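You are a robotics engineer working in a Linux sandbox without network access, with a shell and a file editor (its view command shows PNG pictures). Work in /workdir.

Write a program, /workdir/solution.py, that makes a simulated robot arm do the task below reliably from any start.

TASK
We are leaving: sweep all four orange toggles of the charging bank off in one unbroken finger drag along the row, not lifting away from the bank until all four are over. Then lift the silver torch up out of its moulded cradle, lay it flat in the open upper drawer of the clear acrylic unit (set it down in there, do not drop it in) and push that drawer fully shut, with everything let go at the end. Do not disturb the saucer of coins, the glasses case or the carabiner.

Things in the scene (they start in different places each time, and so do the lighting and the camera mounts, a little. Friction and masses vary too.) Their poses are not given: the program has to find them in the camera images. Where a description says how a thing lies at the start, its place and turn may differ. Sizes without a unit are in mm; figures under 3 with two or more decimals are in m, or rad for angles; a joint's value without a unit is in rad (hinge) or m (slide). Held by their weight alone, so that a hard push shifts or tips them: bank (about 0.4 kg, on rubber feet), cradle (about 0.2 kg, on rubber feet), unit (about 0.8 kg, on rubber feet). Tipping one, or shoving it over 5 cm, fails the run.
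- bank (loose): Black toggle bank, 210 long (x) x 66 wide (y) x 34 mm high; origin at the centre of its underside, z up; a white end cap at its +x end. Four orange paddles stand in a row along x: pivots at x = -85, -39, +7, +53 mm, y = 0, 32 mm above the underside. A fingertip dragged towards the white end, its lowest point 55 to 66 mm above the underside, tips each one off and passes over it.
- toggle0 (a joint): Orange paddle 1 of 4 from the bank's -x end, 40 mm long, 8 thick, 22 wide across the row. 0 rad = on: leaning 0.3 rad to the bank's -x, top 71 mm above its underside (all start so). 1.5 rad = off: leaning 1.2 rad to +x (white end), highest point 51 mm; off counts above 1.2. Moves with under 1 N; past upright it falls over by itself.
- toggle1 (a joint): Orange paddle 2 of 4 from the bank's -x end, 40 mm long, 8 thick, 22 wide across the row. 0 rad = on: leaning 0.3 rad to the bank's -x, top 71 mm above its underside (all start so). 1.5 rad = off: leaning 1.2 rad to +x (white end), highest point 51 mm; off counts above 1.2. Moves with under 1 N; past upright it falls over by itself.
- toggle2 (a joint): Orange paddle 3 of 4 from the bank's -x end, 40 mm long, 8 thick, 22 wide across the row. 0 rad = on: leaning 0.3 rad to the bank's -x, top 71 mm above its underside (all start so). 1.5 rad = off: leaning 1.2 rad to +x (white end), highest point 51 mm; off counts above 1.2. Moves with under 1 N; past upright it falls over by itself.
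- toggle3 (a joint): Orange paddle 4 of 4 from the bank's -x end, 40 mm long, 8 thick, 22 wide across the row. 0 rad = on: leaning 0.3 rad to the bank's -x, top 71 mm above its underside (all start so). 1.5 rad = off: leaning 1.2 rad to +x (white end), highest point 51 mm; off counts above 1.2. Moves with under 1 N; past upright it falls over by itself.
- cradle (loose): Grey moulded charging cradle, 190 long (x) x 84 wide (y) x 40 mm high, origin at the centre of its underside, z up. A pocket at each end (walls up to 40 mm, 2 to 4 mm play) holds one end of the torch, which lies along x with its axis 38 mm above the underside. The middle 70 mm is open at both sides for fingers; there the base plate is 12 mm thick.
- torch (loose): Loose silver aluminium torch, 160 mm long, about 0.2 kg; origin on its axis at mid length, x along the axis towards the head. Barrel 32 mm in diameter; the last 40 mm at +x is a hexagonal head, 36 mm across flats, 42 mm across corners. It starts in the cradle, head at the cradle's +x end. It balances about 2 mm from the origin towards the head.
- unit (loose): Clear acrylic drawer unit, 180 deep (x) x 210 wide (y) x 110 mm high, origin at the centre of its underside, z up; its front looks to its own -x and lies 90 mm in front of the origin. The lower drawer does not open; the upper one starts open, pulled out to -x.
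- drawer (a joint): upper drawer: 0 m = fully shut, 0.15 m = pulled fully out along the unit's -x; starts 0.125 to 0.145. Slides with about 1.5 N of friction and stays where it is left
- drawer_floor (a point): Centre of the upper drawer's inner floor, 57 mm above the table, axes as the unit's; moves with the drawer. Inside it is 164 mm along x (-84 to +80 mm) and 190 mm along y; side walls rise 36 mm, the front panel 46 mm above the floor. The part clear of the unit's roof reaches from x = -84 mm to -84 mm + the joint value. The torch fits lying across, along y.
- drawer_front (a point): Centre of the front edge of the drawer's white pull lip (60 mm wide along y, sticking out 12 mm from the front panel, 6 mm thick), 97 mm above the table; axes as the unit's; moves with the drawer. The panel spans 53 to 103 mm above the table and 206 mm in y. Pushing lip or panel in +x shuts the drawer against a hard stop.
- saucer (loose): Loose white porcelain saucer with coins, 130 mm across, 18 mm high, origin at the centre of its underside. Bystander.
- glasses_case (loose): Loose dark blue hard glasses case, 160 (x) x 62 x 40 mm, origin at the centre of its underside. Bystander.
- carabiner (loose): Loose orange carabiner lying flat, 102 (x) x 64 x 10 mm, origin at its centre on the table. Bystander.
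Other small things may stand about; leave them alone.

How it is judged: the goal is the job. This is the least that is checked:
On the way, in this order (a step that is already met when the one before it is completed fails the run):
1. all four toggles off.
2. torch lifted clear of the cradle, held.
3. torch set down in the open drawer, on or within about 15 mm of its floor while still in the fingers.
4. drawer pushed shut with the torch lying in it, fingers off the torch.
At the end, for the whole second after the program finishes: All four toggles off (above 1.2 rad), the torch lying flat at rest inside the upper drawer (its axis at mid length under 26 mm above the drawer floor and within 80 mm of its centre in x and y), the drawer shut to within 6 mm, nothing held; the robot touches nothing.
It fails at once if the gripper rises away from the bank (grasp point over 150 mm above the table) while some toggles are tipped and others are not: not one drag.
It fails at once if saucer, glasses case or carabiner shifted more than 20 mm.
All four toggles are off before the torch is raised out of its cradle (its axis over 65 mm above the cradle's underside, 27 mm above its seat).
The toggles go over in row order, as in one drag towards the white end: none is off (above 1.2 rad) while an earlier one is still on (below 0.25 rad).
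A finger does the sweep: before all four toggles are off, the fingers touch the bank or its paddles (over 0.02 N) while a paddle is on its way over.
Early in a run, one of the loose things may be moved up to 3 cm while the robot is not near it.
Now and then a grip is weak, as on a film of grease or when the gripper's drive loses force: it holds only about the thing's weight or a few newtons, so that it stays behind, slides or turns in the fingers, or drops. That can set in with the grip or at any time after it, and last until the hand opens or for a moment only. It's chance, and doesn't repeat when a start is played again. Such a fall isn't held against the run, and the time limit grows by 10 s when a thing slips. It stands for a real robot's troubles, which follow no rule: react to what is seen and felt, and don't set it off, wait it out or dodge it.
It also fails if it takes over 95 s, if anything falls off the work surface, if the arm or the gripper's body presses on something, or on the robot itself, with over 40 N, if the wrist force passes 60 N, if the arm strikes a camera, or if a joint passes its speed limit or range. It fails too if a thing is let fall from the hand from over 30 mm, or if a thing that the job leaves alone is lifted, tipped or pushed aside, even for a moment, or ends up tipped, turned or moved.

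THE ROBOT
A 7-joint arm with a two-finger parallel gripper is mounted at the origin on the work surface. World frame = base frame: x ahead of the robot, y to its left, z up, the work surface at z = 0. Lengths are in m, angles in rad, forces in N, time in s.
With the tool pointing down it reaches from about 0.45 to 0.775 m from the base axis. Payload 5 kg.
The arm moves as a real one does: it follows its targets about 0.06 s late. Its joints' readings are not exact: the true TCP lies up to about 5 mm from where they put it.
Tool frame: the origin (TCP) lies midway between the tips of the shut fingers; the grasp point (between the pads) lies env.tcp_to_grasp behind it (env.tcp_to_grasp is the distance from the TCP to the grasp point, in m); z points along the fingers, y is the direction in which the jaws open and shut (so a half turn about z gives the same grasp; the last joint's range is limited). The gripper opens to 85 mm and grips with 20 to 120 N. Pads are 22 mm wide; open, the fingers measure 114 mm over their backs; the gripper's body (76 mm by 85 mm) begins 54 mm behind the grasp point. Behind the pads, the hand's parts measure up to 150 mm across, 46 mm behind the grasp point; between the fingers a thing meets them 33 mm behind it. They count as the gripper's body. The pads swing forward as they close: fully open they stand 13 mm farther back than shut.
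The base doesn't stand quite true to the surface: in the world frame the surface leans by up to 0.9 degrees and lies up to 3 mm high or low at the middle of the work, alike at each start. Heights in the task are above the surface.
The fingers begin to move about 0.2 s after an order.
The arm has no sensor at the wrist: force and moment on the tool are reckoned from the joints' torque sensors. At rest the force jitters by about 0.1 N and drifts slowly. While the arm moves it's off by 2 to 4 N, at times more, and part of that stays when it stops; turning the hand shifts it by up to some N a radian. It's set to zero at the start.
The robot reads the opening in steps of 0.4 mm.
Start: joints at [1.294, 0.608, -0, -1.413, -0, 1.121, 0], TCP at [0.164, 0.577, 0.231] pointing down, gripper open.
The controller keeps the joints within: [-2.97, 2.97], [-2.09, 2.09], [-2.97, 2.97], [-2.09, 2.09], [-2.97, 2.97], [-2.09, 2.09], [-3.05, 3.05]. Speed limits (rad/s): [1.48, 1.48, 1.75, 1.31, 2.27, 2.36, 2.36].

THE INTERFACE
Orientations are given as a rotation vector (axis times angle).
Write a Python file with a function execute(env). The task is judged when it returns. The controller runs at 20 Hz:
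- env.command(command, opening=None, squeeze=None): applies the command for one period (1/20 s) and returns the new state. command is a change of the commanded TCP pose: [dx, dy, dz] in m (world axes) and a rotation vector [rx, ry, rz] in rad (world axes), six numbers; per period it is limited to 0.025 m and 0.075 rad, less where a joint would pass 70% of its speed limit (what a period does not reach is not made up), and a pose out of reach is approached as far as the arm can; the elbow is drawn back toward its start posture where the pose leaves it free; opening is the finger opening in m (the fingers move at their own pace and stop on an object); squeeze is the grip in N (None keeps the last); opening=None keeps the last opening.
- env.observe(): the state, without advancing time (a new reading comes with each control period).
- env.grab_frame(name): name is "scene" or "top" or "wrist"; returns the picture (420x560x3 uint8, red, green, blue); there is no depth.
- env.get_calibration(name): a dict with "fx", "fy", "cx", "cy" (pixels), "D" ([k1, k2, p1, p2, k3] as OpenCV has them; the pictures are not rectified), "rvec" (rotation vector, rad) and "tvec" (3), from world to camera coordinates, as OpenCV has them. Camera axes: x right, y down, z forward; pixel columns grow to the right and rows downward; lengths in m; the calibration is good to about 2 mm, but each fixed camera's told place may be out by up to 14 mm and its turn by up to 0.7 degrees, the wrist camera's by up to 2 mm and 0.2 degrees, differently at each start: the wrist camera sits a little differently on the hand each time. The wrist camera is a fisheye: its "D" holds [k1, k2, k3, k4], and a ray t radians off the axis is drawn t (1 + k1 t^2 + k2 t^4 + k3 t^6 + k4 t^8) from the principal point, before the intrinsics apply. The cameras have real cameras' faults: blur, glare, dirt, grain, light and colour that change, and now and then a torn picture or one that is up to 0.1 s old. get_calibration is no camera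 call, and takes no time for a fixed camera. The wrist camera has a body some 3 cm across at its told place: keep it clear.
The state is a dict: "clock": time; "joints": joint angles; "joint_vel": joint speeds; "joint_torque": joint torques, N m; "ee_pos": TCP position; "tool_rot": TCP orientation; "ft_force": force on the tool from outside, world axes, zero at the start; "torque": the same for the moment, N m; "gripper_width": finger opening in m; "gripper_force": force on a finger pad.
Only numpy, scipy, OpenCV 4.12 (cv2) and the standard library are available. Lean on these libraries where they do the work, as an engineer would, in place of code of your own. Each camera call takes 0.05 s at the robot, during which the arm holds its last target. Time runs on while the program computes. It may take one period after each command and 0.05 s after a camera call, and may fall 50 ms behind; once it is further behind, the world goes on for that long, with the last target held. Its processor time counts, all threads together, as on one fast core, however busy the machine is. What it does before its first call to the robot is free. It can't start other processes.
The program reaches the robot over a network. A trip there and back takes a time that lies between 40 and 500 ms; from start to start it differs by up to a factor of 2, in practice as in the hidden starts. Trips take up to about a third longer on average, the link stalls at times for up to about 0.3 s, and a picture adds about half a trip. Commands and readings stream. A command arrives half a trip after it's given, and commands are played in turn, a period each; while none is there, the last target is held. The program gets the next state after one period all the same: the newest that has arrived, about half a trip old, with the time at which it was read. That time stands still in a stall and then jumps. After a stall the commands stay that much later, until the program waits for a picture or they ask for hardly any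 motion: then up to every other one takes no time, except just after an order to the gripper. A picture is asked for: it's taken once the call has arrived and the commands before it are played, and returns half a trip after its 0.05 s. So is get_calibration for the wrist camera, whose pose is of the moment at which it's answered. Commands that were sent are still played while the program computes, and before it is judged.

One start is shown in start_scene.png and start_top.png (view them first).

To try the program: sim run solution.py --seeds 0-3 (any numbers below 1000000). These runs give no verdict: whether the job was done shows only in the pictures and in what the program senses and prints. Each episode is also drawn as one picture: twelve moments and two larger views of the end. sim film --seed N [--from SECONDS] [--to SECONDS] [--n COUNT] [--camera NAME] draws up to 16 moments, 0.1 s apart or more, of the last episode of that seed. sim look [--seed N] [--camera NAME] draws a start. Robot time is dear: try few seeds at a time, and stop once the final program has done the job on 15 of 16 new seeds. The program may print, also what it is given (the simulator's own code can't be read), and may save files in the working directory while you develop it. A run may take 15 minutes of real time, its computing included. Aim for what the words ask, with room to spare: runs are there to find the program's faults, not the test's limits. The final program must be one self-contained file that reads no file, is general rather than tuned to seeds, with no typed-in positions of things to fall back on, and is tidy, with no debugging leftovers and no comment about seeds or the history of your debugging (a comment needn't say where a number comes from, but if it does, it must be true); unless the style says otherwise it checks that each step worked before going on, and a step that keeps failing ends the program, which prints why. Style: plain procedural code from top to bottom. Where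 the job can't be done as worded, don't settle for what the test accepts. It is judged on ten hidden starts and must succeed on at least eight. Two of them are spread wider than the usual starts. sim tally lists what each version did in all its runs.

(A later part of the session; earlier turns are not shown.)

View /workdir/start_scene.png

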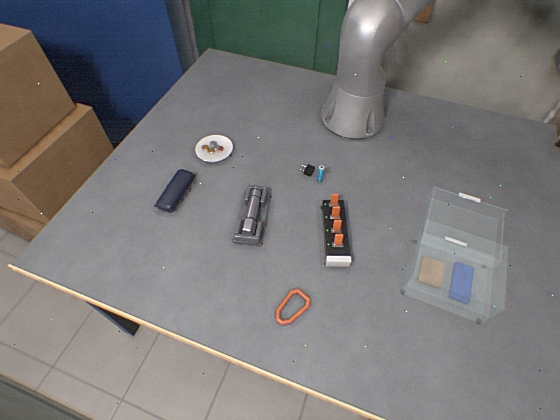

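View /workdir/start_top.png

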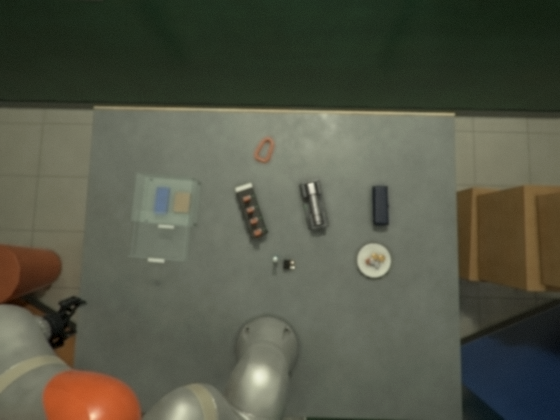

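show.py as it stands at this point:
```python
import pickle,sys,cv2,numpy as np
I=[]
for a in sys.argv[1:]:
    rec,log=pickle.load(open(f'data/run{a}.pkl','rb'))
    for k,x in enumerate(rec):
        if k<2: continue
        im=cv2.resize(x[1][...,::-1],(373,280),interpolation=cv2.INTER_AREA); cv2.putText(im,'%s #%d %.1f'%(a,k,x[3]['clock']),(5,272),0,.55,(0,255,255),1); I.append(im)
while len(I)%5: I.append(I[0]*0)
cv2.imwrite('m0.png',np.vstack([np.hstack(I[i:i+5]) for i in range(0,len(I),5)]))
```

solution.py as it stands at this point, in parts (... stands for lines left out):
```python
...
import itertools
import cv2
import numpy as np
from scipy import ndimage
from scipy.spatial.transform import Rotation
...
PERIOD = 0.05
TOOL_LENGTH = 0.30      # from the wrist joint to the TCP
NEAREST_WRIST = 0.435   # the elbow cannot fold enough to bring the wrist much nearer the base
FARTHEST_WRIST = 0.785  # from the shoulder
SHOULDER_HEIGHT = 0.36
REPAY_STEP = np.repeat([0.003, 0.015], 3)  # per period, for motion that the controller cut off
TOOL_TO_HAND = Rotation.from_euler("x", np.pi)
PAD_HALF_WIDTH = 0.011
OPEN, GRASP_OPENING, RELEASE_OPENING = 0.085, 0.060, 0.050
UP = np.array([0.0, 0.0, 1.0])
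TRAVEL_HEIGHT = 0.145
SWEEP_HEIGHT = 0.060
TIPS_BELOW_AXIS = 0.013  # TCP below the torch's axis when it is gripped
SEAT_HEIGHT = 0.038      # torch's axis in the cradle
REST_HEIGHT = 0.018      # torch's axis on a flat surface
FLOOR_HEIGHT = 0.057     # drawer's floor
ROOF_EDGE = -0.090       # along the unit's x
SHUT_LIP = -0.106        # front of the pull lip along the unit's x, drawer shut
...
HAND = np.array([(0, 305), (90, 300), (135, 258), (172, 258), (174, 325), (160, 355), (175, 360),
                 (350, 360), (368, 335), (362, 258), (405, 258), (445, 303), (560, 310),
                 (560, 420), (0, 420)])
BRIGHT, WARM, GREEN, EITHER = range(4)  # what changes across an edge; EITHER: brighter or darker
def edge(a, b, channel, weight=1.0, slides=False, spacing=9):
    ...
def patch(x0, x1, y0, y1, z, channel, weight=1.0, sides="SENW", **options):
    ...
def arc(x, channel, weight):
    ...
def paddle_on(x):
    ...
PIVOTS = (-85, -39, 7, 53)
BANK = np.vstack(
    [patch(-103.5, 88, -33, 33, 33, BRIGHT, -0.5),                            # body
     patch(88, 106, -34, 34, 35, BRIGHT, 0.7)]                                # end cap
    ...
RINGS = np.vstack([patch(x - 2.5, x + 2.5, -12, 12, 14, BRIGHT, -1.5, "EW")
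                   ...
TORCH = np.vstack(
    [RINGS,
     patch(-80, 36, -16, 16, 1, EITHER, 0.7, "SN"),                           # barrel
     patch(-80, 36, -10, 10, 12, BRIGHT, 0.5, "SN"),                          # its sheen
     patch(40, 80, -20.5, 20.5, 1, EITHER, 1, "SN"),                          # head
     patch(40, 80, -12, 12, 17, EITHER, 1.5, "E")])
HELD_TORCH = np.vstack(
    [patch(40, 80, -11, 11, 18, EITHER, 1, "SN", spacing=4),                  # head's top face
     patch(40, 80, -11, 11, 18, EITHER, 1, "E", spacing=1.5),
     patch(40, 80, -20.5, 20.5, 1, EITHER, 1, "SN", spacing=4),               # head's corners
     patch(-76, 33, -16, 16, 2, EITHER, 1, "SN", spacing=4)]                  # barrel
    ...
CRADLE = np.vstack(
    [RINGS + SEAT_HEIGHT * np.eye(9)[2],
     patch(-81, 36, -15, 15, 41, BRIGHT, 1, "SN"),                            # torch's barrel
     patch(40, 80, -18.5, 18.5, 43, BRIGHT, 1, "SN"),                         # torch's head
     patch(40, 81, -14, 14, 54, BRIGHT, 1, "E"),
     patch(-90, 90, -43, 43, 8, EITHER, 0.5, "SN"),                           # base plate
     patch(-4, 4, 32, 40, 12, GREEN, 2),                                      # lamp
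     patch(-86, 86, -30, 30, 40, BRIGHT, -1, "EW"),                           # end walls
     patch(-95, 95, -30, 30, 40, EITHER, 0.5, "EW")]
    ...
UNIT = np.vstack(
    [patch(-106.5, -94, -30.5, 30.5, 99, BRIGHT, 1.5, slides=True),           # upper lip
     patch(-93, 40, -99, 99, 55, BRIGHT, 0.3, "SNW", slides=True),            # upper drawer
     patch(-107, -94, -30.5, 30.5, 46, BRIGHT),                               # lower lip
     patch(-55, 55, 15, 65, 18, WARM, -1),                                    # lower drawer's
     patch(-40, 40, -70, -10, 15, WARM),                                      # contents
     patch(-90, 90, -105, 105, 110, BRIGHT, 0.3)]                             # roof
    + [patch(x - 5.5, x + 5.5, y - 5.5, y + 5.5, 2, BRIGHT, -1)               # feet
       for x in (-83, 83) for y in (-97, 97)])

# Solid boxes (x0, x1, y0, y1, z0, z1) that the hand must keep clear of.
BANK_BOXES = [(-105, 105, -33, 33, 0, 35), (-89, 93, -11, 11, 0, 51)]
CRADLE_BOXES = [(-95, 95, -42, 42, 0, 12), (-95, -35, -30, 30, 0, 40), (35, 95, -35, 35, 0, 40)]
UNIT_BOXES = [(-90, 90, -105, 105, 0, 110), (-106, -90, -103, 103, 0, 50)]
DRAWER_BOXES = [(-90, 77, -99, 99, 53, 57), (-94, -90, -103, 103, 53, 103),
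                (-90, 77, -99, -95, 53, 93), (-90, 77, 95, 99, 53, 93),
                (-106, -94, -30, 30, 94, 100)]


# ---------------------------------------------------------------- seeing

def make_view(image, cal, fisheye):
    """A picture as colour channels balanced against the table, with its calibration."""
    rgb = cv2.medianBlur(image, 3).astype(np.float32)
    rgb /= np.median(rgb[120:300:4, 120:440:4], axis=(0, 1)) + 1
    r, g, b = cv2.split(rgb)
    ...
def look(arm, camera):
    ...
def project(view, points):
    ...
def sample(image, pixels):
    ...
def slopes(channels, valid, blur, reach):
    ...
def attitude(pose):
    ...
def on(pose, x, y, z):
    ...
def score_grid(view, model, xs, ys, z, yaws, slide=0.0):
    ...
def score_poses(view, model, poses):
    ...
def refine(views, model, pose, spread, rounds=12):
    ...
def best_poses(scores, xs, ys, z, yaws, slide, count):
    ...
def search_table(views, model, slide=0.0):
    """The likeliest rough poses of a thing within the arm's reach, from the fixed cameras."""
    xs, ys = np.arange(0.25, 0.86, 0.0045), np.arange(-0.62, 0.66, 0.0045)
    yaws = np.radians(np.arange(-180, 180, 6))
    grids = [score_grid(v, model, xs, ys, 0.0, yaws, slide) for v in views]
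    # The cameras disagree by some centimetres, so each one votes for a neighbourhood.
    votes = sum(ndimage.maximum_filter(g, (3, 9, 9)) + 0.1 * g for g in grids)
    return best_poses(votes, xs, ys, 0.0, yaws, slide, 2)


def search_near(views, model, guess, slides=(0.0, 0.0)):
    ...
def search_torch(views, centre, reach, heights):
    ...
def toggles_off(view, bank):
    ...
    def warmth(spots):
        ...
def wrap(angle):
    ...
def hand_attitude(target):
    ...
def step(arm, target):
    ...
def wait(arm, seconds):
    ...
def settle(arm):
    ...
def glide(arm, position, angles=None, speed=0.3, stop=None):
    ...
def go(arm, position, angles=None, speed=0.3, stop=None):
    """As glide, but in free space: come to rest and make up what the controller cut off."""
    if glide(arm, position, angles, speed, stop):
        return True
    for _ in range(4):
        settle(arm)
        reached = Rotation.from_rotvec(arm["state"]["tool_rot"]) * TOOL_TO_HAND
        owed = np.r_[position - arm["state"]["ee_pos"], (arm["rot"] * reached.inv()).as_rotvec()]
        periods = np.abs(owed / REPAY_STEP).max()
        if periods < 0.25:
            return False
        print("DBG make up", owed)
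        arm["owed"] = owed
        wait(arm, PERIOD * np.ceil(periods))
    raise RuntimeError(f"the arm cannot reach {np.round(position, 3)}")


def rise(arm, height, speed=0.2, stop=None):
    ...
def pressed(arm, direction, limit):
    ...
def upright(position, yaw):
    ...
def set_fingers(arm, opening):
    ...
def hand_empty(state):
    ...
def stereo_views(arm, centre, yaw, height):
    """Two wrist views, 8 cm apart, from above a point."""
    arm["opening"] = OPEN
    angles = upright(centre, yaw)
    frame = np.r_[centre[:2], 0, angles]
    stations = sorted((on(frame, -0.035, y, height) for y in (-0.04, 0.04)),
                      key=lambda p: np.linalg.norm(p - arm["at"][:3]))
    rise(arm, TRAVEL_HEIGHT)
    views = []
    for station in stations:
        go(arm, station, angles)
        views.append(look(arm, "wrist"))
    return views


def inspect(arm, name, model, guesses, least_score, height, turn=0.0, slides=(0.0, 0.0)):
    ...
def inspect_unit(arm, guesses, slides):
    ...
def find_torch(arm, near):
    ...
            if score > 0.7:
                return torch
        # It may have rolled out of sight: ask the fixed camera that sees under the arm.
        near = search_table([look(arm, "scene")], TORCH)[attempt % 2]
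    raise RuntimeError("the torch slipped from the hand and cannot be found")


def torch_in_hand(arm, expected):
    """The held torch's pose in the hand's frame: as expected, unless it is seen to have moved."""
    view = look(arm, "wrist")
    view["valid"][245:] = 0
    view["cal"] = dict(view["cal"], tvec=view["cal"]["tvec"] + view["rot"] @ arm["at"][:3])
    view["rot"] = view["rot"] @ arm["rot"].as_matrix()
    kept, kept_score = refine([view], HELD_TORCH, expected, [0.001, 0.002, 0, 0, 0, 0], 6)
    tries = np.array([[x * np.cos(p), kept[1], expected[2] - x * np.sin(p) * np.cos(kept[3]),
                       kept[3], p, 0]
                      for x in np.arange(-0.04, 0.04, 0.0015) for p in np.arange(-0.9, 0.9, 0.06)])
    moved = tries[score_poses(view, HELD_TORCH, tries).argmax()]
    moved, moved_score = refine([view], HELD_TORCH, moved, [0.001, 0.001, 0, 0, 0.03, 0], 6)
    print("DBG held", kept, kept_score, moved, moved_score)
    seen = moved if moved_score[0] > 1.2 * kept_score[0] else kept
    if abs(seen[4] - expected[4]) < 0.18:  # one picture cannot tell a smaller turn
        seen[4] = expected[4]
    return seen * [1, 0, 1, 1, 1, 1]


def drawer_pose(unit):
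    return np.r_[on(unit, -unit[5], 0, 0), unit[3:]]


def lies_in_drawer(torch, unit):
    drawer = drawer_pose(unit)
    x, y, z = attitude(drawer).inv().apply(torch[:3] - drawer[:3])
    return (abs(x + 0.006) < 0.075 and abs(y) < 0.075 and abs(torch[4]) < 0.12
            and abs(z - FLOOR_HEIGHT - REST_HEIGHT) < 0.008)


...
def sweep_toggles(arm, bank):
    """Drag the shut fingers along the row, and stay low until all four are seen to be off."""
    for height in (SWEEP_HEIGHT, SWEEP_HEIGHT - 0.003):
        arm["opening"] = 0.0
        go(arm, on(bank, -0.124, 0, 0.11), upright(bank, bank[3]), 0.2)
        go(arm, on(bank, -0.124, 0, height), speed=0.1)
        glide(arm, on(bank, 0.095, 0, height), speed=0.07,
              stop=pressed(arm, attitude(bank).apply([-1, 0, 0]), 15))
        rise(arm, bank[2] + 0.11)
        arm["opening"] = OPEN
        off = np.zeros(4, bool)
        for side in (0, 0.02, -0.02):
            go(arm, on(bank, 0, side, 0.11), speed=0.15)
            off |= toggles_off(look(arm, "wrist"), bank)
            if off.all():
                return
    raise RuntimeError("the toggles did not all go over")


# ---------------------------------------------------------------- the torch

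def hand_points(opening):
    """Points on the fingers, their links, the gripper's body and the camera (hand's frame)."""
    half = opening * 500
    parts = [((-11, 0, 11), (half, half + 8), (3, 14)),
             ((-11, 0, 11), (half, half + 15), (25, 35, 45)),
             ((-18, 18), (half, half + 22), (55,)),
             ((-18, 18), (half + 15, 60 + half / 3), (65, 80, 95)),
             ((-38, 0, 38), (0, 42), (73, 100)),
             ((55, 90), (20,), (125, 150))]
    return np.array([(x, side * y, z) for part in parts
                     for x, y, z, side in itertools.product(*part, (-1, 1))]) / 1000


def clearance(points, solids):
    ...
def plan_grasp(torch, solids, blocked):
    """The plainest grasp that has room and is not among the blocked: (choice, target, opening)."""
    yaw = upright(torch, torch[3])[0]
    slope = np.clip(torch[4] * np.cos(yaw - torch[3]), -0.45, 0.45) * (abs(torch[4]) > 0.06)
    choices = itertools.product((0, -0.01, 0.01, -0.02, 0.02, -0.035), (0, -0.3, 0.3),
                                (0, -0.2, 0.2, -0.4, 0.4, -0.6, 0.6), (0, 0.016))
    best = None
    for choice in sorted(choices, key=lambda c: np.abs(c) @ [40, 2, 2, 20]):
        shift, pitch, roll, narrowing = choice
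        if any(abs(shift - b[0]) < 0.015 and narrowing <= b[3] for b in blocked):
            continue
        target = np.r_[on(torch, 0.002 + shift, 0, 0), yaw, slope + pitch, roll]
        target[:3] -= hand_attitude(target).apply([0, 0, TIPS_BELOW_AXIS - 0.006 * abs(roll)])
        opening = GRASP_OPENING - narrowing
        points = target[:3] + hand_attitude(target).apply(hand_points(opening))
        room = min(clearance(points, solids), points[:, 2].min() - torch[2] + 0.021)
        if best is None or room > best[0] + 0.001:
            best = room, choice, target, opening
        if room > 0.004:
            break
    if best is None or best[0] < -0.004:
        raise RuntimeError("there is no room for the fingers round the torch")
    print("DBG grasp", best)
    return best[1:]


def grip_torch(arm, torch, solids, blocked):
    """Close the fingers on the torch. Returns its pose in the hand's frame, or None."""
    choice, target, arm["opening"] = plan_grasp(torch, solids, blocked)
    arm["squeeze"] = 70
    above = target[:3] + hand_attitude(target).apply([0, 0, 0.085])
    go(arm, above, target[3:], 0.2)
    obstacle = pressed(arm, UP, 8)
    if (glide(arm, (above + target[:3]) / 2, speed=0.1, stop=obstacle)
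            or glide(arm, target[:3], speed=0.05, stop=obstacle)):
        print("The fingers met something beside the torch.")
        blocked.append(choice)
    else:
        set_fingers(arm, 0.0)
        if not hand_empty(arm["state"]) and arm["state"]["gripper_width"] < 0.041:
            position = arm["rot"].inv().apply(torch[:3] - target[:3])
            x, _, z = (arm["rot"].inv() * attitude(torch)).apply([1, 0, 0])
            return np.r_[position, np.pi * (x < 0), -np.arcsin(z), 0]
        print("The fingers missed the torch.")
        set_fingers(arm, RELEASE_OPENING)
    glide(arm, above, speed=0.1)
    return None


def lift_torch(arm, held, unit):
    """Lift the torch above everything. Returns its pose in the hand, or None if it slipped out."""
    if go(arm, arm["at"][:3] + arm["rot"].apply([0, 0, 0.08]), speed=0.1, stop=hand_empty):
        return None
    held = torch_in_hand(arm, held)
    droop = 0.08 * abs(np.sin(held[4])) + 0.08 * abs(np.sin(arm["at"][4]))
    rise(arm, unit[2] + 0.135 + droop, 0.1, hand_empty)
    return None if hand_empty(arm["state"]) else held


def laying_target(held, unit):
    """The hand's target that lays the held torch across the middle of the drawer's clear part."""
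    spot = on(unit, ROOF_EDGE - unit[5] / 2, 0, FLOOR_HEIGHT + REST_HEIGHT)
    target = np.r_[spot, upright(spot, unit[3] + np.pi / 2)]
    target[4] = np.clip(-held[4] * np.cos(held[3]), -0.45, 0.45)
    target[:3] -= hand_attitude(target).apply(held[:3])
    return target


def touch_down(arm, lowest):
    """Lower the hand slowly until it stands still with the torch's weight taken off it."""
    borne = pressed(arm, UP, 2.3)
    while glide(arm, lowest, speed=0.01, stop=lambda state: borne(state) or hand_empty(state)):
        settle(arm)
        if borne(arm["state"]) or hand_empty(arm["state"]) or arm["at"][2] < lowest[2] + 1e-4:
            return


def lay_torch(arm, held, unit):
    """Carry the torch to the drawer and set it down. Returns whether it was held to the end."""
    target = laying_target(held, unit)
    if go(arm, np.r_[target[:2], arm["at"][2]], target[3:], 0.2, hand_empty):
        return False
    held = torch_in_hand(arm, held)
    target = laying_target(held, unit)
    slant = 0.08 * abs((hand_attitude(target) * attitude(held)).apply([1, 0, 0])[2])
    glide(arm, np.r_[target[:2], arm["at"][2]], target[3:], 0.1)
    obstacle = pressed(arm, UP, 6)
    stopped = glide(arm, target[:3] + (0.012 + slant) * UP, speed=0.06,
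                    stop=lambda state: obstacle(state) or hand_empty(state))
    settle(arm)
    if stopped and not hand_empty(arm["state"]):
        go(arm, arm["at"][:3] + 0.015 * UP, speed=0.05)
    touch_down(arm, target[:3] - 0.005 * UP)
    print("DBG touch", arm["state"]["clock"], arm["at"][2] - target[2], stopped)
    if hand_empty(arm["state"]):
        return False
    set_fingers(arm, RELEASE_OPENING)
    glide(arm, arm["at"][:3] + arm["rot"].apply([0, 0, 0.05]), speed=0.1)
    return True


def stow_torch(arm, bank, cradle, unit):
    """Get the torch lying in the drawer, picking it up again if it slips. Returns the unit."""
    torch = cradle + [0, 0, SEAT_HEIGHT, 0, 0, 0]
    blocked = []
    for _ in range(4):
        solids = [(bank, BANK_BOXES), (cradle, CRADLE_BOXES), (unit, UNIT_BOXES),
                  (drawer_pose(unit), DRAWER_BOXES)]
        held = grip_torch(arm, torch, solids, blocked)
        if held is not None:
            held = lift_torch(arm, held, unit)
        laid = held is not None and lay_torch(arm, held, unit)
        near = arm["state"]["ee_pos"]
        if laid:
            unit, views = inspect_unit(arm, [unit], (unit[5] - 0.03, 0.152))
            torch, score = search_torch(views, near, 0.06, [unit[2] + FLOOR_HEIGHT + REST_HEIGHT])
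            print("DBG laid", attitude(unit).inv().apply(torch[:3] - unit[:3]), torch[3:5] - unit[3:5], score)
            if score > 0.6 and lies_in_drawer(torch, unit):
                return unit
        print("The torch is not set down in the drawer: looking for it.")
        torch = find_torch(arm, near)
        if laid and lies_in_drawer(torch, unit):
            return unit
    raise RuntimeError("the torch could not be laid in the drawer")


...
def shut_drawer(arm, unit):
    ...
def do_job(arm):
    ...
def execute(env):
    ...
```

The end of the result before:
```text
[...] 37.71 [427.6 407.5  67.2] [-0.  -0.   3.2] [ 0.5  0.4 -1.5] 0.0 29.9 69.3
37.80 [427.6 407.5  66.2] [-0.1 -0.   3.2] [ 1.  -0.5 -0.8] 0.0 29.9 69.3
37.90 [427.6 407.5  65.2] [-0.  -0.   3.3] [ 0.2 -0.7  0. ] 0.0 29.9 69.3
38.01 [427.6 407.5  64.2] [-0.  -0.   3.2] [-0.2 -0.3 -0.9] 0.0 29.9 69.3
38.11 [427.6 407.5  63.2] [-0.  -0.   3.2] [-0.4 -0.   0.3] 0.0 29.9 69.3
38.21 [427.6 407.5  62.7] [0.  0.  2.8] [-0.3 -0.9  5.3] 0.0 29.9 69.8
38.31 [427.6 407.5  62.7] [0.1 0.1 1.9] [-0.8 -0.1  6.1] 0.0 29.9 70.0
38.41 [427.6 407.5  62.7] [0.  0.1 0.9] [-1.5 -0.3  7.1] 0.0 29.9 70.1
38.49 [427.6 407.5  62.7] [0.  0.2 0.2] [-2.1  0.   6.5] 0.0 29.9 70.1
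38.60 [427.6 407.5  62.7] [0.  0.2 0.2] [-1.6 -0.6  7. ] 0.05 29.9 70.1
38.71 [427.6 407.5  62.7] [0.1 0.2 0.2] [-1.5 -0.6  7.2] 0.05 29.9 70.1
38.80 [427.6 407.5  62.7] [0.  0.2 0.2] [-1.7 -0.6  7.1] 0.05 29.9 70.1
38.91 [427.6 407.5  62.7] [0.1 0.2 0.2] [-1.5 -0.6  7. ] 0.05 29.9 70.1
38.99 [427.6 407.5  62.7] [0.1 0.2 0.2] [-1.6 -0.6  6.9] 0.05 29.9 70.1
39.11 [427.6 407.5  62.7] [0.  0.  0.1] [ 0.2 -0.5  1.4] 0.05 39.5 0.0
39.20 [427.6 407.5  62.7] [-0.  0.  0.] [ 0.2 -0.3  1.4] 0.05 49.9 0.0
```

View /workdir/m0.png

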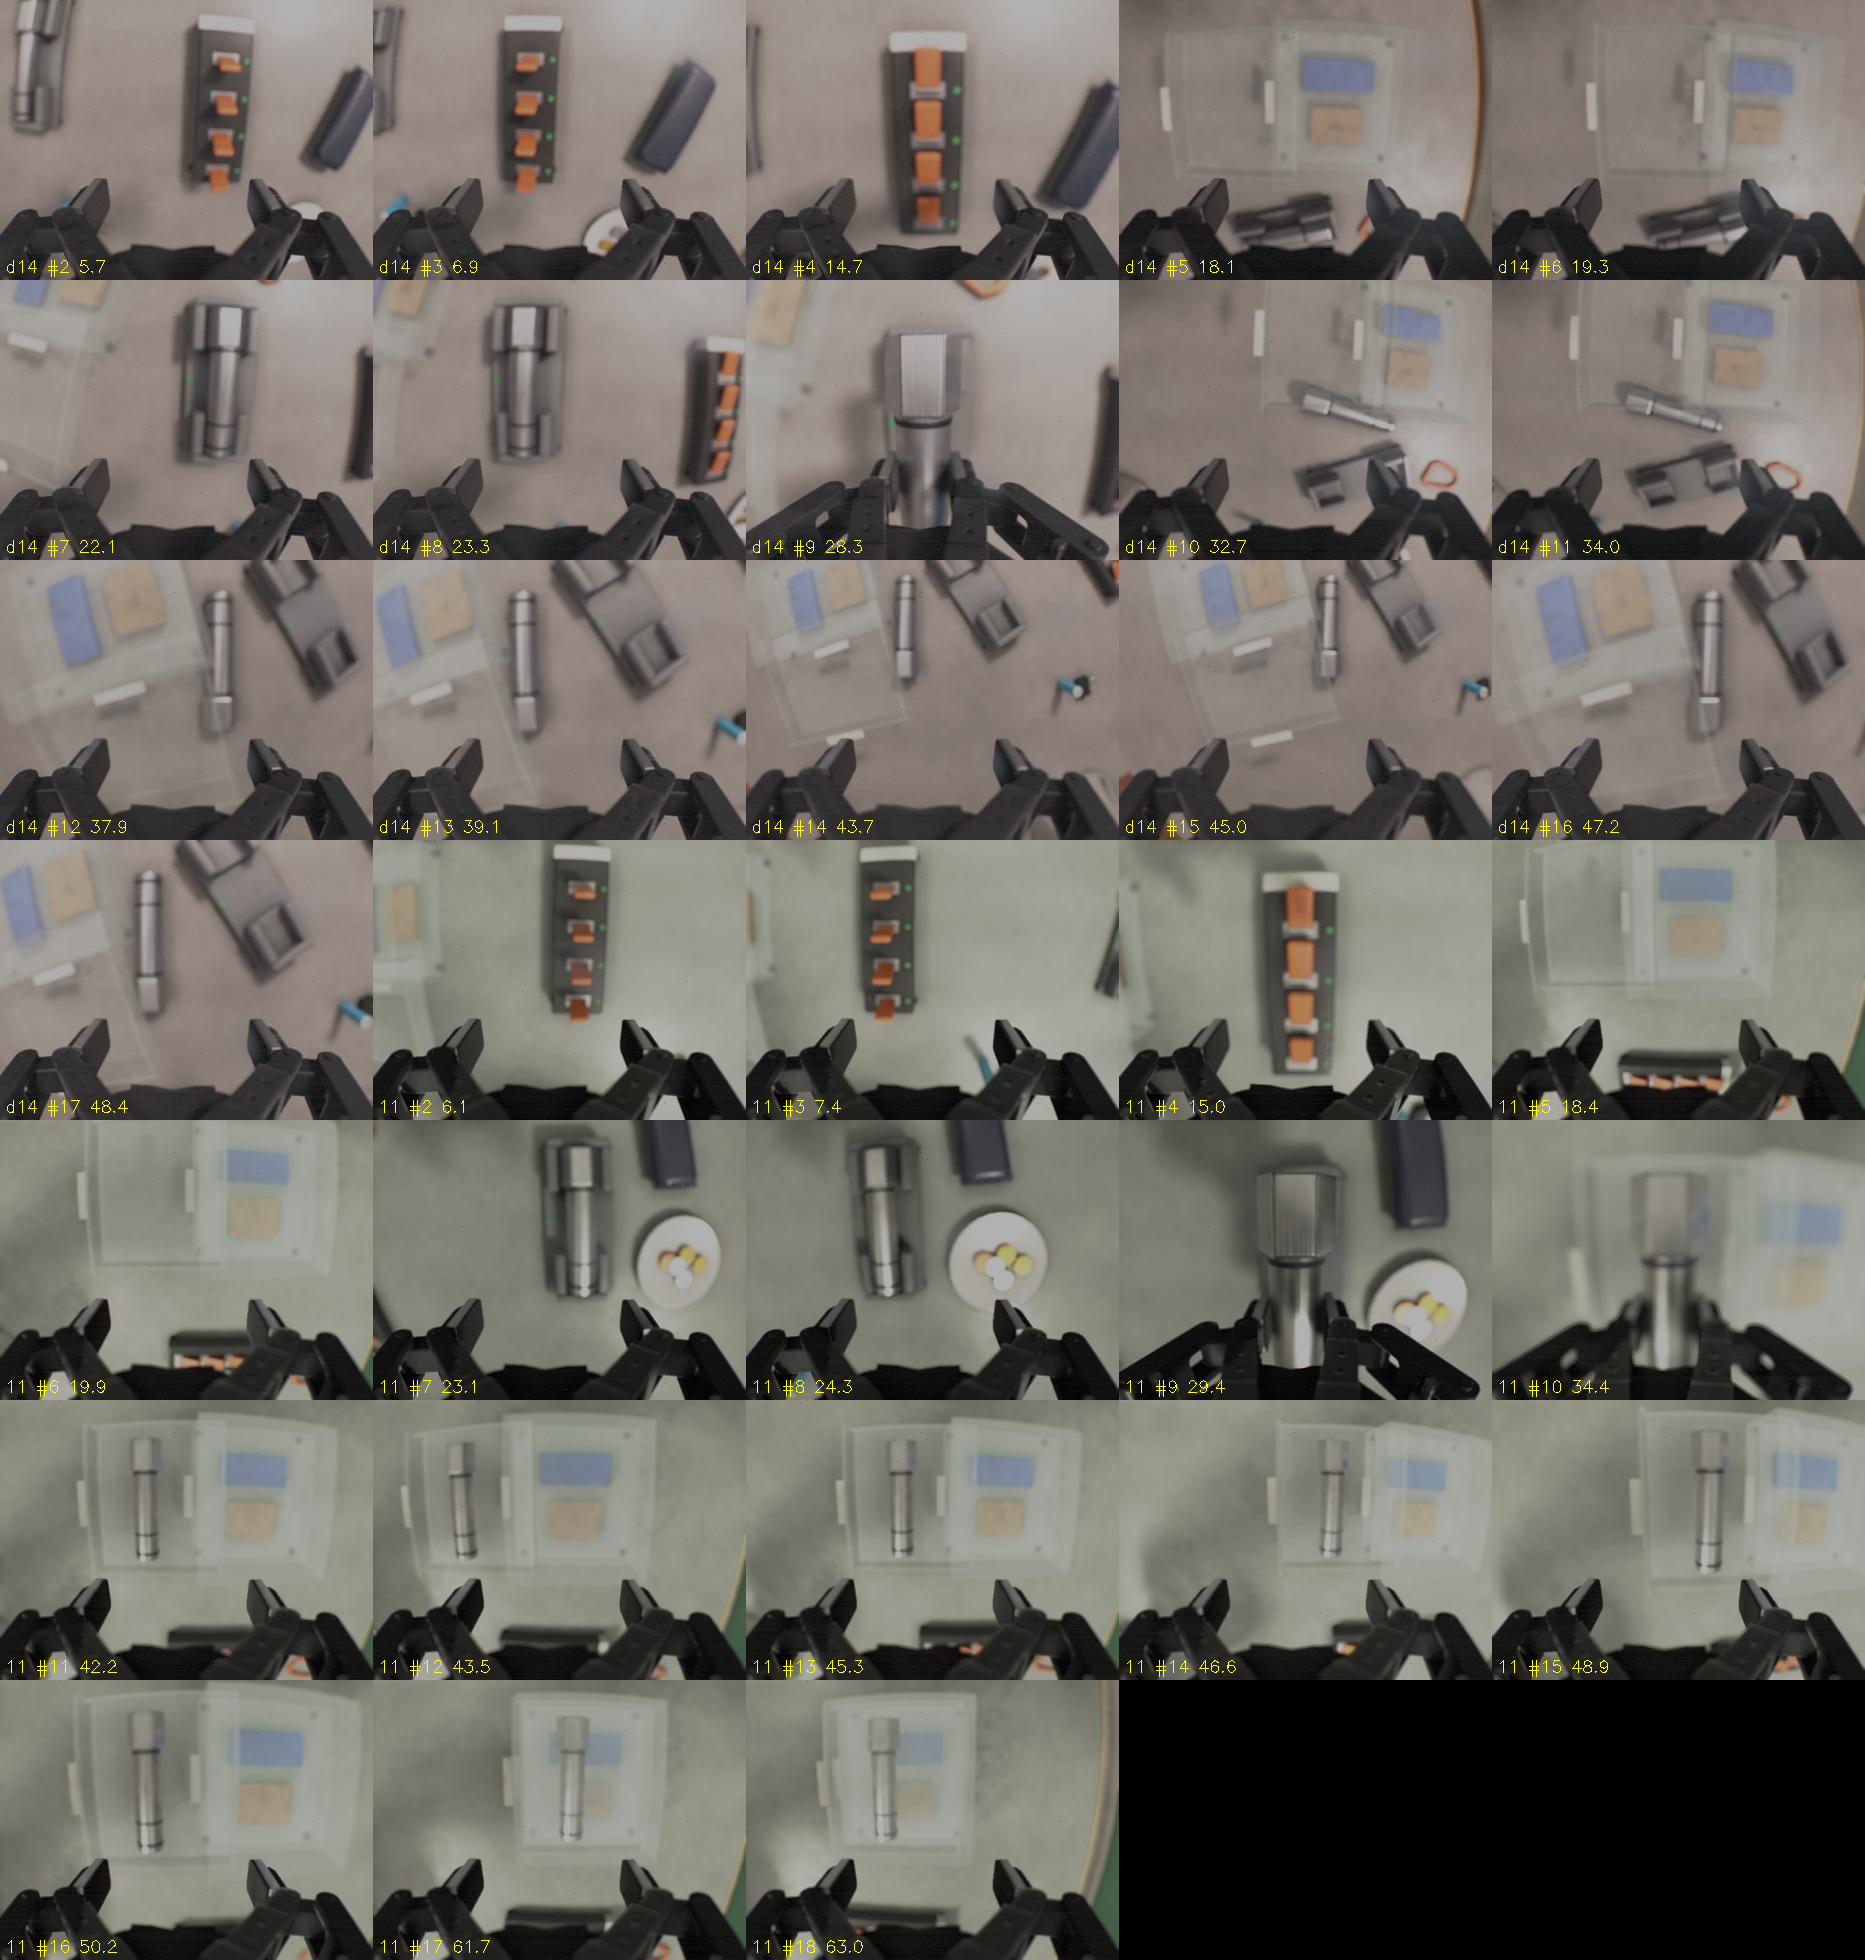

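```bash
cd /workdir; cat > edit.py <<'E'
s=open('solution.py').read()
def rep(a,b):
    global s
    assert s.count(a)==1,a
    s=s.replace(a,b)
def between(a,b,new):
    global s
    i=s.index(a); j=s.index(b,i); s=s[:i]+new+s[j:]
between('# Solid boxes','# ---------------------------------------------------------------- seeing','''
# ---------------------------------------------------------------- solid models (given in mm)

def solid(*boxes):
    """Boxes (x0, x1, y0, y1, z0, z1) in m, and points at most 8 mm apart along their edges."""
    boxes = np.array(boxes).reshape(-1, 3, 2) / 1000
    points = []
    for box, axis in itertools.product(boxes, range(3)):
        ticks = list(box)
        ticks[axis] = np.linspace(*box[axis], int(np.ptp(box[axis]) / 0.008) + 2)
        points += itertools.product(*ticks)
    return boxes, np.array(points)


def hand_solid(opening):
    """The room that the hand takes on its way in: fingers, links, body and camera."""
    half = opening * 500
    parts = [(11, half + 8, 2, 18), (13, half + 15, 18, 46), (19, half + 24, 46, 62),
             (19, 61 + half / 3, 62, 130), (38, 43, 73, 130)]
    return solid(*[(-x, x, -y, y, z0, z1) for x, y, z0, z1 in parts], (38, 88, -22, 22, 125, 160))


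HAND_SOLIDS = {opening: hand_solid(opening) for opening in GRASP_OPENINGS}
TORCH_SOLID = solid((-80, 80, -14, 14, -14, 14))
BANK_SOLID = solid((-105, 105, -33, 33, 0, 35), (-89, 93, -11, 11, 35, 51))
CRADLE_SOLID = solid((-95, 95, -42, 42, 0, 12), (-95, -35, -30, 30, 0, 40),
                     (35, 95, -35, 35, 0, 40))
UNIT_SOLID = solid((-90, 90, -105, 105, 0, 110), (-106, -90, -30, 30, 42, 50))
DRAWER_SOLID = solid((-90, 77, -99, 99, 53, 57), (-94, -90, -103, 103, 53, 103),
                     (-90, 77, -99, -95, 53, 93), (-90, 77, 95, 99, 53, 93),
                     (-106, -94, -30, 30, 94, 100))


''')
rep('OPEN, GRASP_OPENING, RELEASE_OPENING = 0.085, 0.060, 0.050','OPEN, RELEASE_OPENING = 0.085, 0.050\nGRASP_OPENINGS = (0.060, 0.046)')
rep('''    arm["opening"] = OPEN
    angles = upright(centre''','''    angles = upright(centre''')
rep('''    rise(arm, TRAVEL_HEIGHT)
''','''    rise(arm, TRAVEL_HEIGHT)
    arm["opening"] = OPEN
''')
between('def torch_in_hand','    kept, kept_score','''def torch_in_hand(arm, view, expected):
    """The held torch's pose in the hand's frame: as expected, unless it is seen to have moved."""
    view = dict(view, valid=view["valid"].copy(), rot=view["rot"] @ arm["rot"].as_matrix(),
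                cal=dict(view["cal"], tvec=view["cal"]["tvec"] + view["rot"] @ arm["at"][:3]))
    view["valid"][245:] = 0  # the fingers
''')
rep('def drawer_pose','''def unit_below_hand(view, unit):
    """The unit's pose, looking past the held torch: as before, unless it is seen to have moved."""
    view = dict(view, valid=view["valid"].copy())
    view["valid"][:, 200:335] = 0  # the torch
    view["valid"][285:] = 0        # the hand
    kept_score = refine([view], UNIT, unit, [0.0015, 0.0015, 0.001, 0.005, 0, 0.001], 6)[1][0]
    moved, scores = search_near([view], UNIT, unit, (unit[5] - 0.03, 0.152))
    print("DBG below", moved - unit, kept_score, scores)
    if scores[0] > max(1.3 * kept_score, 0.3):
        return np.r_[moved[:2], unit[2], moved[3:]]
    return unit


def drawer_pose''')
rep('and abs(z - FLOOR_HEIGHT - REST_HEIGHT) < 0.008)','and -0.016 < z - FLOOR_HEIGHT - REST_HEIGHT < 0.009)')
between('def hand_points','def laying_target','''def clearance(position, rot, shape, obstacles):
    """The least gap between a placed solid and the (pose, solid) obstacles; negative if none."""
    def gap(points, boxes):
        p = points.T[None]
        return np.maximum(boxes[..., :1] - p, p - boxes[..., 1:]).max(1).min()

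    gaps = []
    for pose, (boxes, points) in obstacles:
        frame = attitude(pose).as_matrix()
        turn, offset = frame.T @ rot.as_matrix(), (position - pose[:3]) @ frame
        gaps += gap(shape[1] @ turn.T + offset, boxes), gap((points - offset) @ turn, shape[0])
    return min(gaps)


def plan_grasp(torch, obstacles, blocked):
    """The plainest grasp with room, away from the blocked spots: (room, target, opening)."""
    yaw = upright(torch, torch[3])[0]
    slope = np.clip(torch[4] * np.cos(yaw - torch[3]), -0.45, 0.45) * (abs(torch[4]) > 0.1)
    choices = itertools.product((0, -0.012, 0.012, 0.022, -0.03, -0.045, -0.06, 0.058),
                                (0, -0.35, 0.35), (0, -0.25, 0.25, -0.5, 0.5, -0.7, 0.7),
                                GRASP_OPENINGS)
    best = (0.0005, None, None)
    for shift, pitch, roll, opening in sorted(choices, key=lambda c: np.abs(c) @ [25, 2, 2, -20]):
        target = np.r_[on(torch, 0.002 + shift, 0, 0), yaw, slope + pitch, roll]
        target[:3] -= hand_attitude(target).apply([0, 0, TIPS_BELOW_AXIS - 0.012 * abs(roll)])
        rot = hand_attitude(target)
        lowest = target[2] + rot.apply(HAND_SOLIDS[opening][1])[:, 2].min()
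        if (lowest < torch[2] - REST_HEIGHT - 0.001 or (shift > 0.03 and opening < 0.055)
                or any(np.linalg.norm(target[:3] - spot) < 0.02 for spot in blocked)):
            continue
        room = clearance(target[:3], rot, HAND_SOLIDS[opening], obstacles)
        if room > best[0]:
            best = room, target, opening
        if room > 0.005:
            break
    if best[1] is None:
        raise RuntimeError("there is no room for the fingers round the torch")
    print("DBG grasp", best)
    return best


def grip_torch(arm, torch, obstacles, blocked, speed):
    """Close the fingers on the torch. Returns its pose in the hand's frame, or None."""
    _, target, arm["opening"] = plan_grasp(torch, obstacles, blocked)
    arm["squeeze"] = 70
    back = hand_attitude(target).apply(UP)
    above = target[:3] + max(0.125 - target[2], 0.06) * back
    go(arm, above, target[3:], 0.2)
    obstacle = pressed(arm, back, 7)
    if (glide(arm, target[:3] + 0.045 * back, speed=2 * speed, stop=obstacle)
            or glide(arm, target[:3], speed=speed, stop=obstacle)):
        glide(arm, arm["state"]["ee_pos"] + 0.002 * back, speed=0.05)
    if np.linalg.norm(arm["at"][:3] - target[:3]) > 0.008:
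        print("The fingers met something beside the torch.")
        blocked.append(target[:3])
    else:
        set_fingers(arm, 0.0)
        if not hand_empty(arm["state"]) and arm["state"]["gripper_width"] < 0.043:
            position = arm["rot"].inv().apply(torch[:3] - arm["at"][:3])
            x, _, z = (arm["rot"].inv() * attitude(torch)).apply([1, 0, 0])
            return np.r_[position, np.pi * (x < 0), -np.arcsin(z), 0]
        print("The fingers missed the torch.")
        set_fingers(arm, RELEASE_OPENING)
    glide(arm, above, speed=0.1)
    return None


def way_out(arm, torch, obstacles):
    """The shortest level shift after which the gripped torch can go straight up, or None."""
    def room(shift):
        return min(clearance(torch[:3] + shift, attitude(torch), TORCH_SOLID, obstacles),
                   clearance(arm["at"][:3] + shift, arm["rot"], HAND_SOLIDS[GRASP_OPENINGS[1]],
                             obstacles))

    ways = Rotation.from_euler("z", np.arange(0, 360, 30), degrees=True).apply([1, 0, 0])
    for shift in [np.zeros(3)] + [d * way for d in (0.02, 0.04, 0.07, 0.11) for way in ways]:
        if (all(room(shift + z * UP) > 0.006 for z in (0.05, 0.075, 0.1))
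                and all(room(k * shift) > min(room(0), 0) - 0.002 for k in (0.3, 0.6, 1))):
            return shift
    return None


def lift_torch(arm, torch, held, unit, obstacles):
    """Lift the torch above everything. Returns its pose in the hand, or None if it slipped out."""
    shift = way_out(arm, torch, obstacles)
    print("DBG shift", shift)
    if shift is None:
        set_fingers(arm, GRASP_OPENINGS[1])
        raise RuntimeError("the torch is trapped under the drawer")
    if shift.any():
        glide(arm, arm["at"][:3] + shift + 0.005 * UP, speed=0.05)
    if go(arm, arm["at"][:3] + 0.08 * UP, speed=0.1, stop=hand_empty):
        return None
    held = torch_in_hand(arm, look(arm, "wrist"), held)
    droop = 0.08 * abs(np.sin(held[4])) + 0.08 * abs(np.sin(arm["at"][4]))
    rise(arm, unit[2] + 0.135 + droop, 0.1, hand_empty)
    return None if hand_empty(arm["state"]) else held


''')
rep('''(room, target, opening)."""''','''(target, opening)."""''')
rep('''    return best


def grip''','''    return best[1:]


def grip''')
rep('_, target, arm["opening"] = plan','target, arm["opening"] = plan')
between('def touch_down','def lay_torch','''def touch_down(arm, lowest, force):
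    """Lower the hand slowly until, at rest, something pushes it up with the given force."""
    borne = pressed(arm, UP, force)
    while glide(arm, lowest, speed=0.007, stop=lambda state: borne(state) or hand_empty(state)):
        settle(arm)
        if borne(arm["state"]) or hand_empty(arm["state"]) or arm["at"][2] < lowest[2] + 1e-4:
            return


''')
rep('''    held = torch_in_hand(arm, held)
    target = laying_target(held, unit)
''','''    view = look(arm, "wrist")
    held = torch_in_hand(arm, view, held)
    target = laying_target(held, unit_below_hand(view, unit))
''')
rep('''    touch_down(arm, target[:3] - 0.005 * UP)
''','''    touch_down(arm, target[:3] - 0.003 * UP, 2.3)
    if arm["at"][2] > target[2] + 0.01 and not hand_empty(arm["state"]):
        arm["squeeze"] = 20  # one end touched first: ease the grip and let the torch swivel flat
        wait(arm, 0.3)
        touch_down(arm, target[:3] - 0.003 * UP, 3)
''')
between('    for _ in range(4):\n        solids','        laid = held','''    for attempt in range(4):
        obstacles = [(bank, BANK_SOLID), (cradle, CRADLE_SOLID), (unit, UNIT_SOLID),
                     (drawer_pose(unit), DRAWER_SOLID)]
        held = grip_torch(arm, torch, obstacles, blocked, 0.022 if attempt else 0.05)
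        if held is not None:
            held = lift_torch(arm, torch, held, unit, obstacles)
''')
rep('''        if laid and lies_in_drawer(torch, unit):
            return unit
''','''        if laid and lies_in_drawer(torch, unit):
            return unit
        neighbour = min(bank, cradle, unit, key=lambda pose: np.linalg.norm((pose - torch)[:2]))
        torch[2] = max(torch[2], neighbour[2] + REST_HEIGHT)  # it cannot lie below the table
''')
open('solution.py','w').write(s)
E
python3 edit.py; cat > t7.py <<'E'
import solution
from solution import *
import pickle,sys,time
np.set_printoptions(precision=4,suppress=True,linewidth=170)
A=np.array
unit=A([0.6711,0.2899,0.0044,-0.1263,0,0.138]);cr=A([0.5626,0.064,0.0025,0.1707,0,0]);bk=A([.5785,-.201,0,.267,0,0])
ob=[(bk,BANK_SOLID),(cr,CRADLE_SOLID),(unit,UNIT_SOLID),(drawer_pose(unit),DRAWER_SOLID)]
for T in (A([0.5523,0.2001,0.021,2.716,0,0]),cr+[0,0,.038,0,0,0],np.r_[on(unit,-.16,0,.075),unit[3]+1.57,0,0],np.r_[on(unit,-.185,0,.075),unit[3]+1.4,0,0],np.r_[on(unit,-.16,-.14,.018),unit[3]+1.0,0,0],np.r_[on(unit,-.16,-.13,.018),unit[3]+.2,0,0]):
    t=time.time()
    try:
        g,o=plan_grasp(T,ob,[]); t1=time.time(); print(t1-t,way_out(dict(at=g,rot=hand_attitude(g)),T,ob),time.time()-t1)
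    except RuntimeError as e: print(e,time.time()-t)
for a in sys.argv[1:]:
    rec,log=pickle.load(open(f'data/run{a}.pkl','rb')); print(a)
    V=[make_view(x[1],x[2],x[0]=='wrist') for x in rec]
    H=[k for k,x in enumerate(rec) if .026<x[3]['gripper_width']<.04]; k0=H[0]
    u=search_near(V[k0-4:k0-2],UNIT,search_table(V[:2],UNIT,.135)[0],(.115,.152))[0]
    unit_below_hand(V[H[-1]],u); print('     ->',unit_below_hand(V[H[-1]],u+[.015,-.015,0,0.03,0,0])-u,unit_below_hand(V[H[-1]],u+[.0,.012,0,0.0,0,0])-u)
    c=search_near(V[k0-2:k0],CRADLE,search_table(V[:2],CRADLE)[0])[0]+[0,0,.038,0,0,0]
    p,sc=search_torch(V[k0-2:k0],c,.04,[.025,.04,.055]); print('     torch in cradle',p-c,sc)
E
python3 t7.py 0 1 2 3 4 5 6 7 8 9 10 11 12 | awk '!/DBG below/ || ++n%3==1'
```

```text
there is no room for the fingers round the torch 0.13370275497436523
DBG grasp (np.float64(0.014999999999999994), array([0.5646, 0.0643, 0.0275, 0.1707, 0.    , 0.    ]), 0.06)
0.0021486282348632812 [0. 0. 0.] 0.0113983154296875
DBG grasp (np.float64(0.0069999999999999715), array([0.5126, 0.312 , 0.0664, 1.4437, 0.    , 0.    ]), 0.06)
0.0021038055419921875 [0. 0. 0.] 0.011335372924804688
DBG grasp (np.float64(0.004999999999999977), array([0.4917, 0.3266, 0.0664, 1.2737, 0.    , 0.    ]), 0.046)
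0.13161730766296387 [0. 0. 0.] 0.011806726455688477
DBG grasp (np.float64(0.0062112122840581735), array([0.4768, 0.1497, 0.0094, 0.8737, 0.    , 0.    ]), 0.06)
0.014397621154785156 [-0.0606 -0.035   0.    ] 0.05237412452697754
there is no room for the fingers round the torch 0.13318324089050293
0
DBG below [ 0.0051 -0.0008 -0.0122 -0.0064  0.      0.0139] 0.658656262190055 [0.7116]
     -> [ 0.0053 -0.0008  0.     -0.011   0.      0.0148] [0.    0.012 0.    0.    0.    0.   ]
     torch in cradle [ 0.0002 -0.0008  0.0004  0.0194 -0.0001  0.    ] 0.7994148895602176
1
DBG below [-0.0004  0.001   0.0008  0.0029  0.     -0.0025] 0.7460794992645823 [0.7422]
     -> [-0.0004  0.001   0.      0.0024  0.     -0.0026] [0.    0.012 0.    0.    0.    0.   ]
     torch in cradle [ 0.0007  0.0006  0.0021  0.0363 -0.0271  0.    ] 0.8655749700707941
2
DBG below [-0.0013  0.0008  0.0015 -0.0095  0.     -0.0024] 0.7721895344483305 [0.7729]
     -> [-0.0014  0.0009  0.     -0.0097  0.     -0.0025] [0.    0.012 0.    0.    0.    0.   ]
     torch in cradle [ 0.0002  0.0022 -0.004  -0.0102  0.0411  0.    ] 0.818307567350935
3
DBG below [-0.0006  0.0015  0.0026 -0.0071  0.     -0.0026] 0.7682148902468664 [0.768]
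     -> [-0.0005  0.0046  0.      0.0152  0.     -0.0035] [0.    0.012 0.    0.    0.    0.   ]
     torch in cradle [-0.0004 -0.0001 -0.0016 -0.0505  0.0136  0.    ] 0.9190244753983348
4
DBG below [ 0.0003  0.001  -0.0064  0.0017  0.      0.0024] 0.6942370158621306 [0.7043]
     -> [0.0005 0.001  0.     0.0021 0.     0.0026] [0.    0.012 0.    0.    0.    0.   ]
     torch in cradle [ 0.0003 -0.0003  0.0005 -0.0539 -0.0538  0.    ] 1.010020975481924
5
DBG below [-0.0005  0.0012 -0.0025 -0.0035  0.     -0.0003] 0.773615958396021 [0.7763]
     -> [-0.0004  0.0013  0.     -0.0025  0.     -0.0001] [0.    0.012 0.    0.    0.    0.   ]
     torch in cradle [-0.0009 -0.0011 -0.0029 -0.0014  0.0576  0.    ] 0.9194358750898521
6
DBG below [ 0.0008  0.0024 -0.0035 -0.0059  0.      0.0008] 0.5553879594450598 [0.5575]
     -> [0.0004 0.0027 0.     0.0001 0.     0.0026] [0.    0.012 0.    0.    0.    0.   ]
     torch in cradle [ 0.0006  0.0003  0.0005  0.0449 -0.0392  0.    ] 0.9433435660324556
7
DBG below [-0.0008  0.0007 -0.0013  0.0013  0.     -0.0003] 0.6332871099019552 [0.6342]
     -> [-0.0008  0.0007  0.      0.0013  0.     -0.0002] [0.    0.012 0.    0.    0.    0.   ]
     torch in cradle [ 0.0002 -0.0001  0.0017  0.0465 -0.0387  0.    ] 0.9515464720230605
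8
DBG below [-0.0014  0.0014  0.0035 -0.0021  0.     -0.0015] 0.7395966918632263 [0.7469]
     -> [-0.0014  0.0015  0.     -0.0018  0.     -0.0017] [0.    0.012 0.    0.    0.    0.   ]
     torch in cradle [-0.     -0.0009  0.0002 -0.0501  0.0156  0.    ] 0.8985086415971388
9
DBG below [ 0.0005  0.0001 -0.0045 -0.0042  0.      0.0015] 0.7331191782412788 [0.7402]
     -> [ 0.0005  0.0002  0.     -0.0042  0.      0.0015] [0.    0.012 0.    0.    0.    0.   ]
     torch in cradle [-0.0001 -0.0009 -0.0026 -0.0507  0.0149  0.    ] 0.8513057612493906
10
DBG below [-0.0001  0.0009 -0.0027 -0.0066  0.     -0.0003] 0.7293126487331928 [0.7316]
     -> [-0.0002  0.001   0.     -0.0065  0.     -0.0005] [0.    0.012 0.    0.    0.    0.   ]
     torch in cradle [ 0.0002 -0.0006 -0.0011 -0.0408 -0.0042  0.    ] 0.8283629530775352
11
DBG below [ 0.0009  0.0016 -0.0064 -0.0031  0.      0.0036] 0.7129377999873393 [0.732]
     -> [ 0.0011  0.0014  0.     -0.0027  0.      0.004 ] [0.    0.012 0.    0.    0.    0.   ]
     torch in cradle [ 0.0006  0.0014  0.0005 -0.0043 -0.0238  0.    ] 0.9158980687382028
12
DBG below [-0.0008  0.0006  0.0009 -0.005   0.     -0.0025] 0.7070887935571113 [0.7093]
     -> [-0.0008  0.0006  0.     -0.0052  0.     -0.0025] [0.    0.012 0.    0.    0.    0.   ]
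     torch in cradle [ 0.0003  0.0008 -0.     -0.0278  0.0012  0.    ] 0.9554520880084223
```

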